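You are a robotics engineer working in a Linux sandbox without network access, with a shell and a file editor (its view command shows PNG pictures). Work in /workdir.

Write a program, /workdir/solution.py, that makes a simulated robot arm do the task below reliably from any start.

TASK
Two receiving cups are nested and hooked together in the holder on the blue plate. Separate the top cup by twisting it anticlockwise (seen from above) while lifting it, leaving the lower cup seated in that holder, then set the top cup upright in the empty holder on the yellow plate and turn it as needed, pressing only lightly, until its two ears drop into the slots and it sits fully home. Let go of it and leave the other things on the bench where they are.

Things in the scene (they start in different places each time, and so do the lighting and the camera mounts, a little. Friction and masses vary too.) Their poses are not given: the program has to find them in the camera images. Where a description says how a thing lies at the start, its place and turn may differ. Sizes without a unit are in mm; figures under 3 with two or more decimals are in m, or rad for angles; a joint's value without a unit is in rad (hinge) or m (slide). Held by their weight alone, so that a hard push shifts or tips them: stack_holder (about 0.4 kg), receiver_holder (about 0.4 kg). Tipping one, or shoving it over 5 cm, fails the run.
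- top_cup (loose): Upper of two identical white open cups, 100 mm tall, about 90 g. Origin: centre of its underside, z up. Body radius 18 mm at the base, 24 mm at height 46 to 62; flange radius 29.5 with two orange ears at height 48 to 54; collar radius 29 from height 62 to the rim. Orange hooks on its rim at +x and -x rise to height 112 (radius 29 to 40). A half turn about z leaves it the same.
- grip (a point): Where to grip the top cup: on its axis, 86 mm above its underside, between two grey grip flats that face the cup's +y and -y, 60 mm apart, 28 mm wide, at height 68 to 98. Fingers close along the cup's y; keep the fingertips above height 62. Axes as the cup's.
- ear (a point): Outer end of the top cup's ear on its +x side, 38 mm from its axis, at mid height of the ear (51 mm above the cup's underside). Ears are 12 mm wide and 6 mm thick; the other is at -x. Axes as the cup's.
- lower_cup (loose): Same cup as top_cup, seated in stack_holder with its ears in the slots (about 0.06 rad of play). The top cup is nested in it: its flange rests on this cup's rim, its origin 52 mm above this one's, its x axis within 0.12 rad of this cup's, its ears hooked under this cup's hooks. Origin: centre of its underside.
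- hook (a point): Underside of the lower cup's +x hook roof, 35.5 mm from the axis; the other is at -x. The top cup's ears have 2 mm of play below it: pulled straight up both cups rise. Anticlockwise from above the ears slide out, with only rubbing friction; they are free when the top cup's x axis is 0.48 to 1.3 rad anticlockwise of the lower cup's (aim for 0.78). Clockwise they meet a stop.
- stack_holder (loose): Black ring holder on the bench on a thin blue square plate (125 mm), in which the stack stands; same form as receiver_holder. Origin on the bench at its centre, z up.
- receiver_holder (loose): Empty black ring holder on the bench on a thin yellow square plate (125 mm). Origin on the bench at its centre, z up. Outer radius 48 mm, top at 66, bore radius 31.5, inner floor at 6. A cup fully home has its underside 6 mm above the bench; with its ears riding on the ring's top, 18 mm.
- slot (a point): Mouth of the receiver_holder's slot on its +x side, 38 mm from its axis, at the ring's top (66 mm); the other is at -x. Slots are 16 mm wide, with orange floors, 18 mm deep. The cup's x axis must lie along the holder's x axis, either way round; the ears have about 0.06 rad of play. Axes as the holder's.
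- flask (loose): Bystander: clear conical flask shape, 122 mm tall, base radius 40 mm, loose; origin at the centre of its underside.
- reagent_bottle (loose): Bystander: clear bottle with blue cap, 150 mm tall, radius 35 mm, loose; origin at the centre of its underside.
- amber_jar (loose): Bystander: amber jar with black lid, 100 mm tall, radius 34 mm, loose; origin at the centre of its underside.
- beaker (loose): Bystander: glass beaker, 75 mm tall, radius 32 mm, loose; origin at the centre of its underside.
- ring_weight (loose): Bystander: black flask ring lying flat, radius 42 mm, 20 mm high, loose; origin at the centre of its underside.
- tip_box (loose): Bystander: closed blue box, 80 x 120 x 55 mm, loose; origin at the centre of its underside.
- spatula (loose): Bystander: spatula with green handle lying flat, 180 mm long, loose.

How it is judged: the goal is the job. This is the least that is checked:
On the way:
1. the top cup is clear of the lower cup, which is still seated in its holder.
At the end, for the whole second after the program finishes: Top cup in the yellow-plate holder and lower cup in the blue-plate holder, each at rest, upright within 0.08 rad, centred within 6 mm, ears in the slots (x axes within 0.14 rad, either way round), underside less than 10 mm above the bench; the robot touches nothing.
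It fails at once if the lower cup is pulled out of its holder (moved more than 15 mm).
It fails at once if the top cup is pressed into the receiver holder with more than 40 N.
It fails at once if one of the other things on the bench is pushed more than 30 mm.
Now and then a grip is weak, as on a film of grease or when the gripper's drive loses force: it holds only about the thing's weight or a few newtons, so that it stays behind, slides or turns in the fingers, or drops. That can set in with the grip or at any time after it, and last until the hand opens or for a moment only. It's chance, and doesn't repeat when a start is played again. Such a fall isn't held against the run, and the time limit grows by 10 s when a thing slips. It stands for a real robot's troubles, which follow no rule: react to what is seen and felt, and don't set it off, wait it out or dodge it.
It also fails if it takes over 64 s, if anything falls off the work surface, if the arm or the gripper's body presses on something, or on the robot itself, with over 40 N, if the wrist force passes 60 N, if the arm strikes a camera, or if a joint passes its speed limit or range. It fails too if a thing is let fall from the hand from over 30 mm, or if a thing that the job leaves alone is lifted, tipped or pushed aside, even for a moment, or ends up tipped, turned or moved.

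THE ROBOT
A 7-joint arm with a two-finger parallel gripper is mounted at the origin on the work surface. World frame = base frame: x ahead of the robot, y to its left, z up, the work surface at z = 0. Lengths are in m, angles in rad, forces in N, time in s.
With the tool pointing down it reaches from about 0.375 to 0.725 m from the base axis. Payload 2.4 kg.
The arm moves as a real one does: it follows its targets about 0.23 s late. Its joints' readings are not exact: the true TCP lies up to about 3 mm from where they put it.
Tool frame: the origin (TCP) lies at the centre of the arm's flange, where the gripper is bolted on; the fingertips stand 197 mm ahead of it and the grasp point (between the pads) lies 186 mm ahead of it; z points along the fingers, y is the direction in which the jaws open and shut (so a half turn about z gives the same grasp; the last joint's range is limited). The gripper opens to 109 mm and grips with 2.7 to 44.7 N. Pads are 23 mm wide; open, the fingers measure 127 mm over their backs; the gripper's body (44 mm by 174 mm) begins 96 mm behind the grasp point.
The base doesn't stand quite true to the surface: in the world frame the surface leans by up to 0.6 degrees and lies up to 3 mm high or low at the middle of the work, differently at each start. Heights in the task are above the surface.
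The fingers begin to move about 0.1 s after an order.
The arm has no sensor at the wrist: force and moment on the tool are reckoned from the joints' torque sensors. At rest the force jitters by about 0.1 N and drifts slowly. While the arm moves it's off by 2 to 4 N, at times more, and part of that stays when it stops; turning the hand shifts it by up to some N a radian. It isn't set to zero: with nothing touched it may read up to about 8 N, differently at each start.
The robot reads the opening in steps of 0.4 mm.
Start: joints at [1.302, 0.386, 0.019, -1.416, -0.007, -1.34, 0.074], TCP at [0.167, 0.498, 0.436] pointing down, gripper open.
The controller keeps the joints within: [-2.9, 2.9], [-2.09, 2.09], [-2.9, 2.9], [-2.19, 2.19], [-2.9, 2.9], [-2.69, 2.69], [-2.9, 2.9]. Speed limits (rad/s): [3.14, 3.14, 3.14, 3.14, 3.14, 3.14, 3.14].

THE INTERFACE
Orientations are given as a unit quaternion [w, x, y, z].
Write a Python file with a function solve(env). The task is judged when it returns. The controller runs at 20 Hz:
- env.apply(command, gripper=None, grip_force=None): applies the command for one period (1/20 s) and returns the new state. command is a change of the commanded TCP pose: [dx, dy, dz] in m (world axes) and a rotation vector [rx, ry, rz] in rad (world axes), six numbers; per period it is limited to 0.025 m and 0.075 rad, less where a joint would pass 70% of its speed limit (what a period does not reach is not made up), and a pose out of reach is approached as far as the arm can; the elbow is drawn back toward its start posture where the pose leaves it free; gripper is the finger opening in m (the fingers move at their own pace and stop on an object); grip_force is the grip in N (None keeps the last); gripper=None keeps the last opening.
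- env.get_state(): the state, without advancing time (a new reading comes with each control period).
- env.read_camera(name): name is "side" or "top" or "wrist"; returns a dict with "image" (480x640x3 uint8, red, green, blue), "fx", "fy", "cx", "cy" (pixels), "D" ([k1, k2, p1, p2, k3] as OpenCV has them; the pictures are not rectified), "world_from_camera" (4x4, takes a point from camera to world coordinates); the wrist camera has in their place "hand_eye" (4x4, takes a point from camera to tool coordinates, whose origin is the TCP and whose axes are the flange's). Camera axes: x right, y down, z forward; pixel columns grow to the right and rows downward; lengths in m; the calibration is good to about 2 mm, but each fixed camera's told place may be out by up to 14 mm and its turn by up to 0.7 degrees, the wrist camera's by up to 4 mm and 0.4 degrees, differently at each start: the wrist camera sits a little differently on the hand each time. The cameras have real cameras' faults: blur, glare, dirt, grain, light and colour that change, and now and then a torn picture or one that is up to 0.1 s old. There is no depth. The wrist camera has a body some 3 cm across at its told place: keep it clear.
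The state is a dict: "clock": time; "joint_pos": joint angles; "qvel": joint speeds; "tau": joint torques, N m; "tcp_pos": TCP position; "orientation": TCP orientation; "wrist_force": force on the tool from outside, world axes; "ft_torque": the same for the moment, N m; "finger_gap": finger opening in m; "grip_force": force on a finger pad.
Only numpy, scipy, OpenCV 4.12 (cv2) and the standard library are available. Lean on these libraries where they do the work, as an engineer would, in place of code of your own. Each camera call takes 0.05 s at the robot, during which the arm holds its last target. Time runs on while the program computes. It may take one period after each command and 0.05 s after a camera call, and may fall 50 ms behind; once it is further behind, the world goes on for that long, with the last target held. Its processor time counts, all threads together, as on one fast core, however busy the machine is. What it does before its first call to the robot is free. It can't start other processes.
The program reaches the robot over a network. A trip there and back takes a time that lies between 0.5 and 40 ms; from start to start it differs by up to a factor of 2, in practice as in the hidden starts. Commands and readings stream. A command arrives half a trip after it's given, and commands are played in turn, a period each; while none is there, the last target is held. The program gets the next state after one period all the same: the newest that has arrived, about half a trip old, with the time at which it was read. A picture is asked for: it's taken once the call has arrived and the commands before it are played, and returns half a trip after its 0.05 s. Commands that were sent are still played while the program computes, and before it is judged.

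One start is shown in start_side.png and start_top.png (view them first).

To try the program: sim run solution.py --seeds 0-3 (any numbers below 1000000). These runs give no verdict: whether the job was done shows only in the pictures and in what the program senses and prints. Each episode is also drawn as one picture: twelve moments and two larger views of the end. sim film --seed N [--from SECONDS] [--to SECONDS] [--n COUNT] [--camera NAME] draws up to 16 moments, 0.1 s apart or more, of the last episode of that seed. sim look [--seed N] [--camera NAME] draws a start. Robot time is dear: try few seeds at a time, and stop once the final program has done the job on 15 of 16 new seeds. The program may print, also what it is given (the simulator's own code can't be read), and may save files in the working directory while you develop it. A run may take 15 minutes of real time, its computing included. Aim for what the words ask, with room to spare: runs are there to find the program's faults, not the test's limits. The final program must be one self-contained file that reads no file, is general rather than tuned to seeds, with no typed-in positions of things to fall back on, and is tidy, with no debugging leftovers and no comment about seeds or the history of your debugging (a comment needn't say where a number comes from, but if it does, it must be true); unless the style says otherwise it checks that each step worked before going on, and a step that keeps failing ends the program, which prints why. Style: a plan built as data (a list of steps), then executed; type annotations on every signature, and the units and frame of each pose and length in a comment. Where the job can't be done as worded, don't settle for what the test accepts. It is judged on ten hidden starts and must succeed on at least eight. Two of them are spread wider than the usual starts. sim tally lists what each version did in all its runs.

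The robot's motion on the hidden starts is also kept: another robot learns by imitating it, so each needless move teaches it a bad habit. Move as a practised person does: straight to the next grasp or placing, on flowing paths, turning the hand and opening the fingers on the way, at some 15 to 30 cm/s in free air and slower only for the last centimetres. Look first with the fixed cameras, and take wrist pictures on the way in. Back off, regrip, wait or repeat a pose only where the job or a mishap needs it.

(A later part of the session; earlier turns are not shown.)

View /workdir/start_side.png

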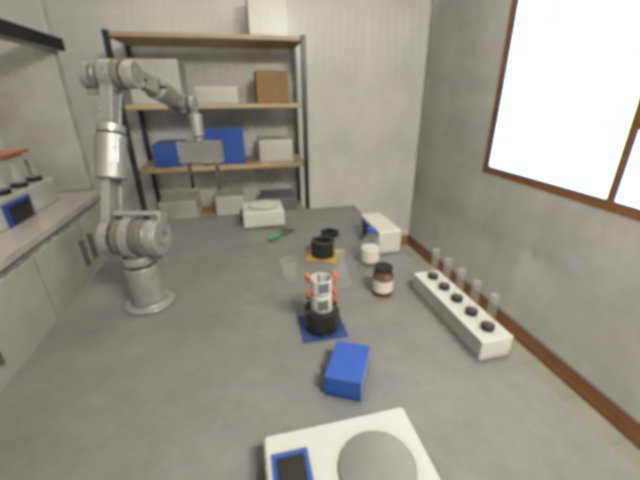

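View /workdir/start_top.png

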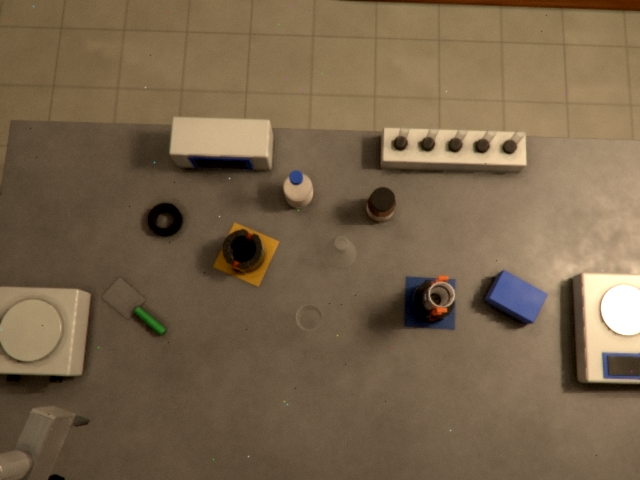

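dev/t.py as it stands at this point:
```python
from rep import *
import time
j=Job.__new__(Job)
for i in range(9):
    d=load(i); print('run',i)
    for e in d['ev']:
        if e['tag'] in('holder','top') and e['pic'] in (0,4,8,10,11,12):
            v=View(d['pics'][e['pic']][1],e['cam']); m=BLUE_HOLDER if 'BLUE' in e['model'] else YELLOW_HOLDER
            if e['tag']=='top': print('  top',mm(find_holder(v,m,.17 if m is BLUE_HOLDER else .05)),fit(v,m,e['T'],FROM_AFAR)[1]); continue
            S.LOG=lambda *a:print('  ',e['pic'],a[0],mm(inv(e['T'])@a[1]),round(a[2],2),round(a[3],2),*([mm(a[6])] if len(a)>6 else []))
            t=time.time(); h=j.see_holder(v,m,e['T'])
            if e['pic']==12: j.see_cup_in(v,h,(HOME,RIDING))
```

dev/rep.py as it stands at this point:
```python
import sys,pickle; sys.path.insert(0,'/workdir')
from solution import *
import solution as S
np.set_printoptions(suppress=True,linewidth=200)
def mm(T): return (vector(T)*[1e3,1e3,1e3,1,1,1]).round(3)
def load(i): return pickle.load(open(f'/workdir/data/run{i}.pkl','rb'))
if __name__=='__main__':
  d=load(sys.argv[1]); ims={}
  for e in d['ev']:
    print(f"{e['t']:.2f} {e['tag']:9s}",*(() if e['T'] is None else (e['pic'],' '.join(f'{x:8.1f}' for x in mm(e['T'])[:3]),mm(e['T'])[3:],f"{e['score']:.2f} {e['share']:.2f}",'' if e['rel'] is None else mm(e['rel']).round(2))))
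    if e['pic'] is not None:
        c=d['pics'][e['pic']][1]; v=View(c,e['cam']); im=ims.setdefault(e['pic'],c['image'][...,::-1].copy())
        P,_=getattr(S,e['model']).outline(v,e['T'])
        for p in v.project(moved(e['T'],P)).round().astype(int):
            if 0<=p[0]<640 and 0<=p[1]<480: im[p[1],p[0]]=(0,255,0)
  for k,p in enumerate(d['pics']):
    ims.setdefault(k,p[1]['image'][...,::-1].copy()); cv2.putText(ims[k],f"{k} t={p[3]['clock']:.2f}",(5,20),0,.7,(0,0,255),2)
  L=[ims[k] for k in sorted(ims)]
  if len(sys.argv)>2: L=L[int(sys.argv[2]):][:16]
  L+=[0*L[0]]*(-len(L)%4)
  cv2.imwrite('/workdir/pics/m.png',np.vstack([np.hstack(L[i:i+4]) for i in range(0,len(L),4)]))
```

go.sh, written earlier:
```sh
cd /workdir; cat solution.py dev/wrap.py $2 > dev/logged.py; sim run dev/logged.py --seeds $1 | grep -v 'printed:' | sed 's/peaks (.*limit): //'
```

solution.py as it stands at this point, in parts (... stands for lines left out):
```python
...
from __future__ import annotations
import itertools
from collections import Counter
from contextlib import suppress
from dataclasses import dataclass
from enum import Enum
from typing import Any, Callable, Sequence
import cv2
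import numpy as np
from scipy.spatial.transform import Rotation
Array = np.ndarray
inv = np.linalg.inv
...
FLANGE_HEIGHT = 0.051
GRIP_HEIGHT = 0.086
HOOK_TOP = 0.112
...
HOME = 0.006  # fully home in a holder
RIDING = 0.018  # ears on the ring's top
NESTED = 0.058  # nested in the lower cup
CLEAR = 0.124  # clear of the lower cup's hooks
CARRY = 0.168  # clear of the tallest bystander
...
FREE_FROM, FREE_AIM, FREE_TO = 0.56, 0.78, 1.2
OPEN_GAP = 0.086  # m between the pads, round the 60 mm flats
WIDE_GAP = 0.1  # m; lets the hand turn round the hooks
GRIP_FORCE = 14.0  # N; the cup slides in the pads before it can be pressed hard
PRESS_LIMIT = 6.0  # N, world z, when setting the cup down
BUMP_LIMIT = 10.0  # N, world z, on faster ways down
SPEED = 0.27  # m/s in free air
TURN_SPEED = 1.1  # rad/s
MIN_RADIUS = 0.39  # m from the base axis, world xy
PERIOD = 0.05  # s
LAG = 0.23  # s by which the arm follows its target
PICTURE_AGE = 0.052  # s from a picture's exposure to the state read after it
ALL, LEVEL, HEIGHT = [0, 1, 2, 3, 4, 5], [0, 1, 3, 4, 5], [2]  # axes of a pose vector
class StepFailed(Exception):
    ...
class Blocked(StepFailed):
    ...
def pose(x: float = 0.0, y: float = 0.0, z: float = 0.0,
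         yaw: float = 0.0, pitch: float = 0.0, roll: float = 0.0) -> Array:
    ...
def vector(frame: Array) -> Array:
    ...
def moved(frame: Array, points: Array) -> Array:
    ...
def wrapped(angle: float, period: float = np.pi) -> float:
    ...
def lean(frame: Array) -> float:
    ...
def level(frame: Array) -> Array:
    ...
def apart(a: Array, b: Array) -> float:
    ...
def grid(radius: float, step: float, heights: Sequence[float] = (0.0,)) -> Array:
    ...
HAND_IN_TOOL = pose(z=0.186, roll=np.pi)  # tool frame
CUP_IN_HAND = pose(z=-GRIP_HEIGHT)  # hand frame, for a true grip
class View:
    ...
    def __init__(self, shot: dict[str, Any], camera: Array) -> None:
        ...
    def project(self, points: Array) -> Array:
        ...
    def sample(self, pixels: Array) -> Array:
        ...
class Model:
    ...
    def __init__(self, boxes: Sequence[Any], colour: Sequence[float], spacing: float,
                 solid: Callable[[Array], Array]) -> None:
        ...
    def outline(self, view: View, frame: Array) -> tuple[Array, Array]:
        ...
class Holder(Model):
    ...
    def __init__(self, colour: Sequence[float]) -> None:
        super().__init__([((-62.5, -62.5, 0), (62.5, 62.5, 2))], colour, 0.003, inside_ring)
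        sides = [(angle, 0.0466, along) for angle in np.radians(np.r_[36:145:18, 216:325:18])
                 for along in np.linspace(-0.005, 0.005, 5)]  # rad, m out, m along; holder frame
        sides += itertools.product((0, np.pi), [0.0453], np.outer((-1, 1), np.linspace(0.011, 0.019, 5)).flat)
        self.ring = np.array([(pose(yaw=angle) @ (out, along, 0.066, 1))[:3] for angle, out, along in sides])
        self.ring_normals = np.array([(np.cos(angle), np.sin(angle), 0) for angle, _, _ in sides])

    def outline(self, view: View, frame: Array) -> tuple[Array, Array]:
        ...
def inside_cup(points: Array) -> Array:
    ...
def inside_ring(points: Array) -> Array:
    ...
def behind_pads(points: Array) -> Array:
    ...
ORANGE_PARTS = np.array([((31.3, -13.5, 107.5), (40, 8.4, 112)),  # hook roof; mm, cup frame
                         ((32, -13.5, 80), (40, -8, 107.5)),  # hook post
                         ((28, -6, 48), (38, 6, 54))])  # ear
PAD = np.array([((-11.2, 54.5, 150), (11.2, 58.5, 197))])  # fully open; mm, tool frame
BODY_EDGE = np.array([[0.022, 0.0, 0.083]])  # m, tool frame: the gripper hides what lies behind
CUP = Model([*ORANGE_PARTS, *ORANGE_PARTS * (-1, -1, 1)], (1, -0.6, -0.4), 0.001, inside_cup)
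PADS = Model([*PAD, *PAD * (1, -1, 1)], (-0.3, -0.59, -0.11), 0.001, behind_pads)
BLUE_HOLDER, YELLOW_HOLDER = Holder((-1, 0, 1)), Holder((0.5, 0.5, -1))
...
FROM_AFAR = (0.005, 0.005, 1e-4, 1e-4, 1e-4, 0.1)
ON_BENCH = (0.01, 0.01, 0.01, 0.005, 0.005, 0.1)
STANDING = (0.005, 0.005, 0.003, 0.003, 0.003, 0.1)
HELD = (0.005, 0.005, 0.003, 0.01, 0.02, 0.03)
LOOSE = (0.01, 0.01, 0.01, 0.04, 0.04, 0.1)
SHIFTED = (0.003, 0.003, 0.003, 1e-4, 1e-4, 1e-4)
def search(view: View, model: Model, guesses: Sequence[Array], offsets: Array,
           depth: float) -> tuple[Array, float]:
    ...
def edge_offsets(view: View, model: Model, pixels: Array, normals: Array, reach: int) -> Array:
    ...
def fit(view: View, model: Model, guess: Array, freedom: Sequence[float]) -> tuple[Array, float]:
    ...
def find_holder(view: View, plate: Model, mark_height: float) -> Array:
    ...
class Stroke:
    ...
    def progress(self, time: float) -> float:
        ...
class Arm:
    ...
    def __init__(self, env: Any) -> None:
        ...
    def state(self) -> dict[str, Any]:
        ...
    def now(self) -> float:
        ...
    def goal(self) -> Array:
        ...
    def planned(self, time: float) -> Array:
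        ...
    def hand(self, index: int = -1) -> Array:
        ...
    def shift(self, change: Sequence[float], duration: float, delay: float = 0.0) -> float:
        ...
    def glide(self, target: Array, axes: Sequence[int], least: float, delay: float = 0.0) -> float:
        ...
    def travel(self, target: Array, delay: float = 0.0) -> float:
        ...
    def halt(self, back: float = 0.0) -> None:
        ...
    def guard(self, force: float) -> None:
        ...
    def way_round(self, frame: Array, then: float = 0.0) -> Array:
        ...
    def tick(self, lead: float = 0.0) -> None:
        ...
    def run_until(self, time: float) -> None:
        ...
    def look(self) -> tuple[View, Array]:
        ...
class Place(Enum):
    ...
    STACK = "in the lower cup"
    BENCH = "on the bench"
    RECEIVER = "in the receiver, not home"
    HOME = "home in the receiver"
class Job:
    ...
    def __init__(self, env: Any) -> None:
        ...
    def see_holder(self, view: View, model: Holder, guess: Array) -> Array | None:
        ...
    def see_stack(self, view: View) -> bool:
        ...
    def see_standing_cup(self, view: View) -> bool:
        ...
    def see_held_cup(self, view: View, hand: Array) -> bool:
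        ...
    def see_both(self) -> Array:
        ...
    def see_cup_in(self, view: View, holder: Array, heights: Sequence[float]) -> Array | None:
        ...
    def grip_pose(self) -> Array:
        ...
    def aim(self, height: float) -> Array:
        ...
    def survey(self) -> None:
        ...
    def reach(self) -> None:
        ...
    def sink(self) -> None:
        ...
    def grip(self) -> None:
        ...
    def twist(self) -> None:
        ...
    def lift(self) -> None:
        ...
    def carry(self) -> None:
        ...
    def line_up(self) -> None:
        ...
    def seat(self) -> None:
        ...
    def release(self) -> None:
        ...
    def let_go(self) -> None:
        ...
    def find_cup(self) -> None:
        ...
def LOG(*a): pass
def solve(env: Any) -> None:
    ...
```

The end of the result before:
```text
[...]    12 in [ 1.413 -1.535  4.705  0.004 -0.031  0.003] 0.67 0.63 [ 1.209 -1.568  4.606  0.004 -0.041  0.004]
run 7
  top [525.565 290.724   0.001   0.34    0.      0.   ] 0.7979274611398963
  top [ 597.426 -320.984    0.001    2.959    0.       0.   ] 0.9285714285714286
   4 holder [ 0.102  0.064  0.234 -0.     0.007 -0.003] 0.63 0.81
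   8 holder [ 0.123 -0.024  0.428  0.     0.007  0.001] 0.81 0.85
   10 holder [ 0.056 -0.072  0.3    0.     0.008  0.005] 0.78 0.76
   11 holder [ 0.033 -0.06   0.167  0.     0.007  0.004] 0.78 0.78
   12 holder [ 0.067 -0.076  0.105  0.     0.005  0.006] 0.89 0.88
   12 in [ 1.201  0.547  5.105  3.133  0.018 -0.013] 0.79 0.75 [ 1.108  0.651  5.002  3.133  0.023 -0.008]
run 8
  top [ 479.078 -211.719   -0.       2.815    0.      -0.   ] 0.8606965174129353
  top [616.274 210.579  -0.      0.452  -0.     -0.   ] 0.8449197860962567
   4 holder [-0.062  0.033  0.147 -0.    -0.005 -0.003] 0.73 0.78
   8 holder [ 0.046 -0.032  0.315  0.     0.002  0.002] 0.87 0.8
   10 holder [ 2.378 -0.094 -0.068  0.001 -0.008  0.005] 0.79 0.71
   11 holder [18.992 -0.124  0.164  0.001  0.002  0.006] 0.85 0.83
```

```bash
cd /workdir; sed -i 's/(angle, 0.0466, along)/(angle, 0.047, along)/; s/\[0.0453\]/[0.046]/' solution.py; python3 dev/t.py | grep -E '^   (8|10|12) holder' | tr -d '[]' | awk '{p+=$7;r+=$8;s+=$10;n++}END{print p/n,r/n,s/n}'; bash dev/go.sh 2-9; for i in 9 10 11 12 13 14 15 16; do echo == $i; python3 dev/rep.py $i | grep -v -E 'step|top|pads'; done
```

```text
0.00369231 0.00546154 0.836154
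seed 2: ran (11.74 s, 0.14 s of it while the program computed)
  {'wrist_N': 12.7, 'joint_speed': 0.34}
    seat the ears ride on the ring
    run 12 t 10.4 final None
seed 3: ran (12.72 s, 0.23 s of it while the program computed)
  {'wrist_N': 8.9, 'joint_speed': 0.5}
    run 10 t 11.4 final [1.017, 0.162, 4.023, 0.011, -0.028, 0.014]
seed 4: ran (12.58 s, 0.12 s of it while the program computed)
  {'wrist_N': 11.64, 'joint_speed': 0.34}
    run 9 t 11.3 final [0.615, 1.123, 4.036, -0.017, -0.039, 0.003]
seed 5: ran (12.92 s, 0.12 s of it while the program computed)
  {'wrist_N': 19.36, 'joint_speed': 0.39}
    run 11 t 11.6 final [0.697, 0.657, 4.482, -0.013, -0.02, 0.006]
seed 6: ran (12.39 s, 0.22 s of it while the program computed)
  {'wrist_N': 1.93, 'joint_speed': 0.35}
    run 13 t 11.1 final [0.486, -0.321, 4.517, -0.005, -0.02, -0.003]
seed 7: ran (13.42 s, 0.17 s of it while the program computed)
  {'wrist_N': 6.18, 'joint_speed': 0.33}
    run 14 t 12.1 final [-0.159, 0.652, 5.437, 0.001, -0.007, 0.006]
seed 8: ran (12.84 s, 0.17 s of it while the program computed)
  {'wrist_N': 11.33, 'joint_speed': 0.35}
    run 15 t 11.5 final [0.895, 1.046, 4.548, -0.003, -0.02, 0.007]
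seed 9: ran (13.27 s, 0.17 s of it while the program computed)
  {'wrist_N': 7.81, 'joint_speed': 0.35}
    run 16 t 12.0 final [0.148, 0.307, 3.576, -0.003, -0.005, 0.007]
seed 2 drawn, picture: /workdir/pics/film_30_2.png
seed 3 drawn, picture: /workdir/pics/film_30_3.png
seed 4 drawn, picture: /workdir/pics/film_30_4.png
seed 5 drawn, picture: /workdir/pics/film_30_5.png
seed 6 drawn, picture: /workdir/pics/film_30_6.png
seed 7 drawn, picture: /workdir/pics/film_30_7.png
seed 8 drawn, picture: /workdir/pics/film_30_8.png
seed 9 drawn, picture: /workdir/pics/film_30_9.png
8 run
== 9
2.47 holder    2    586.9    279.6      3.5 [ 2.629 -0.006 -0.001] 0.78 0.78 
2.93 holder    3    585.3    281.8      2.4 [ 2.642 -0.005 -0.003] 0.72 0.86 
2.93 standing  3    584.8    281.6     60.4 [-0.413  0.004  0.005] 0.82 0.54 
3.60 holder    4    584.4    281.3      1.7 [ 2.643 -0.005  0.003] 0.77 0.87 
3.60 standing  4    583.4    280.7     59.2 [-0.415  0.005 -0.003] 0.81 0.61 
5.16 held      5    585.1    280.0     60.9 [ 0.126 -0.013  0.006] 0.00 0.58 [  1.43   1.5  -85.28  -0.01  -0.02   0.01]
5.72 held      6    585.5    280.5     77.0 [ 0.279 -0.022  0.009] 0.00 0.62 [  2.48   1.61 -85.     0.    -0.02   0.01]
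8.44 holder    7    508.8   -251.3      3.6 [-0.454  0.007  0.002] 0.83 0.88 
8.49 held      7    503.9   -244.7    172.8 [-0.461 -0.013  0.002] 0.00 0.65 [  2.04   0.53 -80.32   0.01  -0.01   0.  ]
9.25 holder    8    508.1   -251.7      4.8 [-0.455  0.008  0.003] 0.76 0.80 
9.30 held      8    510.8   -252.9     66.4 [-0.458 -0.012  0.002] 0.00 0.70 [  2.03   0.56 -80.34   0.01  -0.01   0.  ]
10.27 holder    9    507.9   -251.9      4.1 [-0.455  0.007  0.005] 0.76 0.77 
10.32 held      9    508.7   -251.7     15.1 [-0.461 -0.008  0.008] 0.00 0.61 [  2.01   1.16 -80.28   0.01  -0.01   0.01]
10.32 seated    None      0.5      0.6     11.0 [-0.006 -0.015  0.003] 0.00 0.00 
11.28 holder    10    508.0   -251.6      3.7 [-0.455  0.005  0.003] 0.89 0.92 
11.28 in        10    509.0   -250.9      7.7 [-0.472 -0.034  0.006] 0.77 0.67 [ 0.62  1.12  4.04 -0.02 -0.04  0.  ]
11.28 final     None      0.6      1.1      4.0 [-0.017 -0.039  0.003] 0.00 0.00 
== 10
3.35 holder    2    431.9   -119.5     -3.9 [ 0.093 -0.007  0.002] 0.77 0.72 
3.81 holder    3    432.0   -119.6     -3.9 [ 0.098 -0.01   0.001] 0.74 0.85 
3.81 standing  3    431.3   -120.3     55.0 [ 0.114 -0.011  0.002] 0.85 0.64 
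4.47 holder    4    432.0   -120.0     -3.9 [ 0.096 -0.007  0.007] 0.74 0.85 
4.47 standing  4    430.9   -120.0     54.7 [ 0.109 -0.01   0.009] 0.80 0.60 
6.08 held      5    430.9   -120.9     53.8 [ 0.699 -0.012  0.007] 0.00 0.82 [  0.77   1.18 -89.86  -0.01  -0.01   0.01]
6.63 held      6    427.7   -118.4     67.0 [ 0.864 -0.013  0.013] 0.00 0.82 [  0.97   1.07 -90.08  -0.01  -0.01   0.01]
8.59 holder    7    496.3    155.1     -1.9 [-0.476 -0.002  0.012] 0.84 0.80 
8.64 held      7    494.5    150.5    162.3 [-0.445 -0.03   0.01 ] 0.00 0.83 [  1.74   1.21 -90.41  -0.    -0.03   0.01]
9.40 holder    8    496.3    154.3     -2.4 [-0.477  0.001  0.012] 0.75 0.73 
9.45 held      8    497.2    153.7     60.9 [-0.476 -0.02   0.006] 0.00 0.81 [  1.72   0.95 -89.83  -0.01  -0.02   0.01]
10.41 holder    9    496.2    153.7     -2.1 [-0.476  0.005  0.015] 0.72 0.80 
10.46 held      9    496.5    154.0      8.3 [-0.476 -0.017  0.009] 0.00 0.80 [  1.48   1.29 -90.6   -0.01  -0.02   0.01]
10.46 seated    None      0.1      0.6     10.4 [ 0.    -0.022 -0.006] 0.00 0.00 
11.42 holder    10    496.3    154.3     -2.7 [-0.478 -0.001  0.011] 0.90 0.87 
11.42 in        10    497.3    153.9      1.3 [-0.468 -0.029  0.025] 0.90 0.84 [ 1.02  0.16  4.02  0.01 -0.03  0.01]
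11.42 final     None      1.0      0.2      4.0 [ 0.011 -0.028  0.014] 0.00 0.00 
== 11
3.15 holder    2    446.5   -106.4     -0.1 [ 2.879 -0.003 -0.004] 0.75 0.67 
3.66 holder    3    446.6   -106.1     -1.2 [ 2.88  -0.004 -0.005] 0.79 0.81 
3.66 standing  3    445.0   -106.8     56.9 [-0.245  0.002  0.005] 0.85 0.64 
4.32 holder    4    446.5   -106.3     -3.6 [ 2.88  -0.002 -0.006] 0.80 0.78 
4.32 standing  4    445.9   -107.2     54.5 [-0.243 -0.001  0.007] 0.81 0.62 
5.93 held      5    446.1   -107.2     56.1 [ 0.364 -0.002  0.016] 0.00 0.61 [ -0.52   2.17 -86.38  -0.     0.     0.02]
6.50 held      6    443.1   -104.8     69.7 [ 0.516 -0.006  0.024] 0.00 0.66 [  0.82   2.19 -86.38  -0.    -0.01   0.02]
8.77 holder    7    618.7    274.0      2.5 [-0.639  0.009  0.008] 0.82 0.84 
8.82 held      7    618.9    261.9    168.1 [-0.628  0.005  0.008] 0.00 0.56 [  0.93   0.53 -80.1    0.01   0.01   0.01]
9.58 holder    8    618.5    273.1      1.3 [-0.637  0.008  0.009] 0.80 0.82 
9.63 held      8    619.3    273.4     63.6 [-0.643  0.005  0.007] 0.00 0.59 [  0.75   0.4  -80.27   0.01   0.01   0.01]
10.60 holder    9    618.5    272.9      2.4 [-0.639  0.009  0.01 ] 0.79 0.76 
10.65 held      9    618.9    273.2      8.6 [-0.641  0.001  0.017] 0.00 0.66 [ -0.22   1.7  -85.56   0.     0.     0.02]
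10.65 seated    None      0.0      0.5      6.2 [-0.002 -0.008  0.007] 0.00 0.00 
11.62 holder    10    618.5    273.2      2.6 [-0.639  0.007  0.01 ] 0.95 0.93 
11.62 in        10    619.5    273.2      7.1 [-0.652 -0.013  0.016] 0.90 0.79 [ 0.7   0.66  4.48 -0.01 -0.02  0.01]
11.62 final     None      0.7      0.7      4.5 [-0.013 -0.02   0.006] 0.00 0.00 
== 12
2.73 holder    2    582.6    152.9     -0.4 [ 2.638 -0.003 -0.001] 0.58 0.65 
3.24 holder    3    580.3    155.1     -1.1 [ 2.647 -0.003 -0.005] 0.62 0.84 
3.24 standing  3    578.7    155.4     56.0 [-0.408  0.002  0.006] 0.77 0.59 
3.90 holder    4    580.8    155.0     -3.5 [ 2.651 -0.007 -0.003] 0.60 0.82 
3.90 standing  4    578.5    155.3     53.6 [-0.405  0.005  0.006] 0.81 0.71 
5.46 held      5    580.5    154.2     57.4 [ 0.126 -0.008  0.011] 0.00 0.69 [  0.95   1.71 -83.6   -0.01  -0.01   0.02]
6.02 held      6    575.7    153.9     67.0 [0.281 0.011 0.019] 0.00 0.69 [ -0.39   2.18 -84.34  -0.01   0.     0.02]
7.72 holder    7    559.6   -118.2     -0.4 [-0.629  0.002  0.007] 0.80 0.89 
7.78 held      7    560.1   -113.2    164.3 [-0.605 -0.001  0.018] 0.00 0.74 [  1.04   1.74 -82.45  -0.01  -0.     0.02]
8.53 holder    8    559.3   -118.3     -0.2 [-0.626  0.005  0.008] 0.75 0.82 
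8.58 held      8    560.4   -115.7     60.3 [-0.624  0.005  0.02 ] 0.00 0.85 [  0.63   1.81 -82.15  -0.01   0.     0.02]
9.40 holder    9    559.2   -118.4     -0.9 [-0.626  0.005  0.006] 0.72 0.77 
9.45 held      9    558.0   -119.9     15.6 [-0.628  0.01   0.01 ] 0.00 0.78 [ -0.25   1.27 -82.5   -0.01   0.01   0.02]
9.45 seated    None     -0.2     -1.8     16.5 [-0.002  0.005  0.004] 0.00 0.00 
== 13
2.55 holder    2    603.0    302.1      3.9 [ 2.986 -0.008  0.002] 0.55 0.83 
3.07 holder    3    604.8    304.2     -1.4 [ 2.989 -0.007 -0.009] 0.53 0.91 
3.07 standing  3    604.8    303.8     56.1 [-0.185  0.007  0.01 ] 0.61 0.74 
3.73 holder    4    602.5    301.8      3.4 [ 2.994 -0.007 -0.008] 0.51 0.81 
3.73 standing  4    601.1    301.8     59.4 [-0.187  0.006  0.01 ] 0.65 0.64 
5.40 held      5    601.7    301.5     62.5 [ 0.475 -0.006  0.009] 0.00 0.71 [  0.29   1.32 -84.02   0.    -0.01   0.01]
5.97 held      6    600.2    300.9     76.2 [0.636 0.002 0.017] 0.00 0.67 [ -0.28   2.05 -84.19   0.01  -0.     0.02]
8.23 holder    7    520.1   -107.7      2.7 [-0.239  0.008  0.003] 0.77 0.88 
8.28 held      7    525.8   -103.4    170.7 [-0.228 -0.014  0.015] 0.00 0.78 [  1.28   1.62 -83.     0.    -0.01   0.02]
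9.05 holder    8    520.2   -108.5      3.1 [-0.238  0.007  0.007] 0.74 0.78 
9.10 held      8    522.1   -107.6     66.3 [-0.24  -0.008  0.014] 0.00 0.69 [  1.61   1.48 -82.02   0.01  -0.01   0.02]
10.06 holder    9    520.1   -108.9      2.9 [-0.239  0.008  0.008] 0.76 0.80 
10.11 held      9    519.9   -108.7     12.0 [-0.241 -0.004  0.015] 0.00 0.76 [  1.17   1.58 -82.75   0.01  -0.01   0.02]
10.11 seated    None     -0.2      0.2      9.1 [-0.002 -0.012  0.007] 0.00 0.00 
11.07 holder    10    520.1   -108.5      2.5 [-0.238  0.006  0.008] 0.87 0.91 
11.07 in        10    520.5   -109.0      7.0 [-0.243 -0.014  0.004] 0.72 0.74 [ 0.49 -0.32  4.52 -0.   -0.02 -0.  ]
11.07 final     None      0.5     -0.3      4.5 [-0.005 -0.02  -0.003] 0.00 0.00 
== 14
3.62 holder    2    477.6   -212.8      0.8 [ 2.806  0.    -0.002] 0.79 0.68 
4.12 holder    3    476.8   -210.4     -0.6 [ 2.815 -0.006 -0.008] 0.77 0.85 
4.12 standing  3    475.9   -210.6     57.9 [-0.238  0.004  0.01 ] 0.85 0.65 
4.78 holder    4    476.9   -210.6     -0.7 [ 2.814 -0.006 -0.007] 0.78 0.83 
4.78 standing  4    475.9   -210.8     58.0 [-0.237  0.003  0.009] 0.80 0.67 
6.35 held      5    476.4   -211.2     57.3 [ 0.299 -0.002  0.013] 0.00 0.71 [  0.81   2.07 -86.86  -0.02  -0.     0.02]
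6.92 held      6    475.0   -208.4     72.1 [ 0.447 -0.003  0.018] 0.00 0.76 [  0.99   1.92 -86.97  -0.01  -0.01   0.02]
9.28 holder    7    616.2    210.8      3.7 [ 0.456 -0.     0.004] 0.89 0.86 
9.32 held      7    611.9    207.7    165.2 [ 0.461 -0.008  0.013] 0.00 0.82 [  1.12   1.52 -86.92  -0.    -0.01   0.02]
10.09 holder    8    616.3    210.5      2.8 [0.455 0.    0.005] 0.83 0.78 
10.14 held      8    616.7    211.2     62.2 [ 0.457 -0.007  0.011] 0.00 0.81 [  1.1    1.44 -86.77  -0.    -0.01   0.02]
11.11 holder    9    616.5    210.4      3.6 [ 0.454 -0.     0.006] 0.80 0.80 
11.16 held      9    615.6    210.4     11.4 [ 0.456 -0.002  0.012] 0.00 0.85 [  0.5    1.48 -87.04  -0.    -0.     0.02]
11.16 seated    None     -0.9      0.5      7.8 [ 0.002 -0.001  0.006] 0.00 0.00 
12.12 holder    10    616.4    210.5      3.3 [ 0.453 -0.002  0.006] 0.94 0.94 
12.12 in        10    615.9    211.0      8.8 [ 0.455 -0.009  0.012] 0.85 0.91 [-0.16  0.65  5.44  0.   -0.01  0.01]
12.12 final     None     -0.2      0.7      5.4 [ 0.001 -0.007  0.006] 0.00 0.00 
== 15
2.30 holder    2    523.9    297.2      0.2 [ 0.338  0.003 -0.004] 0.56 0.71 
2.81 holder    3    523.2    297.4      0.4 [0.343 0.001 0.   ] 0.61 0.86 
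2.81 standing  3    522.2    296.7     57.9 [0.34  0.    0.002] 0.81 0.57 
3.47 holder    4    523.3    297.3      0.0 [ 0.344  0.003 -0.   ] 0.63 0.83 
3.47 standing  4    521.0    297.0     55.1 [0.329 0.002 0.002] 0.78 0.67 
5.12 held      5    523.2    296.9     56.7 [ 0.976 -0.006  0.006] 0.00 0.63 [  0.98   1.32 -86.98   0.    -0.     0.01]
5.68 held      6    520.3    294.6     67.7 [1.124 0.004 0.012] 0.00 0.70 [  0.56   1.15 -87.18   0.01  -0.     0.01]
8.69 holder    7    597.6   -313.7      1.2 [-0.182  0.003 -0.001] 0.83 0.90 
8.74 held      7    593.3   -312.7    168.2 [-0.186 -0.01   0.007] 0.00 0.76 [  2.28   0.93 -85.36   0.01  -0.01   0.01]
9.50 holder    8    597.4   -313.6      1.2 [-0.184  0.004  0.   ] 0.78 0.84 
9.55 held      8    599.0   -313.8     64.5 [-0.189 -0.011  0.008] 0.00 0.74 [  2.39   0.87 -84.84   0.01  -0.01   0.01]
10.52 holder    9    597.3   -313.6     -0.3 [-0.185  0.004  0.002] 0.80 0.82 
10.57 held      9    598.0   -313.2     10.5 [-0.188 -0.012  0.009] 0.00 0.75 [  2.39   1.15 -85.66   0.01  -0.01   0.01]
10.57 seated    None      0.5      0.5     10.9 [-0.003 -0.016  0.007] 0.00 0.00 
11.53 holder    10    597.3   -313.6      0.9 [-0.183  0.001  0.002] 0.88 0.93 
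11.53 in        10    598.4   -312.8      5.5 [-0.186 -0.019  0.009] 0.81 0.76 [ 0.9   1.05  4.55 -0.   -0.02  0.01]
11.53 final     None      0.9      1.0      4.5 [-0.003 -0.02   0.007] 0.00 0.00 
== 16
3.61 holder    2    616.7   -124.7     -0.3 [ 0.327 -0.002  0.003] 0.68 0.65 
4.12 holder    3    615.0   -123.2     -2.6 [0.33  0.    0.007] 0.67 0.87 
4.12 standing  3    612.6   -122.1     54.0 [ 0.329 -0.001  0.007] 0.77 0.60 
4.78 holder    4    615.0   -123.2     -1.4 [0.331 0.001 0.006] 0.68 0.86 
4.78 standing  4    613.1   -122.4     56.6 [ 0.331 -0.     0.005] 0.76 0.69 
6.44 held      5    614.5   -122.9     57.3 [ 0.98   0.002 -0.002] 0.00 0.72 [  0.73   0.47 -85.42   0.    -0.     0.  ]
7.01 held      6    611.0   -122.7     70.5 [1.113 0.007 0.007] 0.00 0.76 [  0.13   0.51 -86.05   0.01   0.     0.  ]
9.12 holder    7    501.5    237.1     -0.5 [0.586 0.002 0.003] 0.77 0.88 
9.18 held      7    504.3    234.2    164.1 [ 0.572 -0.018  0.004] 0.00 0.79 [  1.33   0.76 -86.23  -0.01  -0.01   0.01]
9.94 holder    8    500.8    236.0     -1.2 [0.586 0.005 0.002] 0.75 0.84 
9.99 held      8    502.3    237.0     58.8 [ 0.577 -0.01   0.001] 0.00 0.76 [  1.41   0.56 -85.96  -0.01  -0.01   0.  ]
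10.95 holder    9    500.5    235.6     -0.7 [0.586 0.006 0.003] 0.75 0.79 
11.00 held      9    501.1    236.1      7.1 [ 0.578 -0.008  0.001] 0.00 0.80 [  1.08   0.58 -86.58  -0.01  -0.01   0.  ]
11.00 seated    None      0.7      0.1      7.8 [-0.008 -0.014 -0.002] 0.00 0.00 
11.97 holder    10    500.8    236.1     -0.2 [0.585 0.001 0.005] 0.88 0.91 
11.97 in        10    500.8    236.4      3.3 [ 0.582 -0.004  0.012] 0.86 0.77 [ 0.15  0.31  3.58 -0.   -0.    0.01]
11.97 final     None      0.1      0.3      3.6 [-0.003 -0.005  0.007] 0.00 0.00
```

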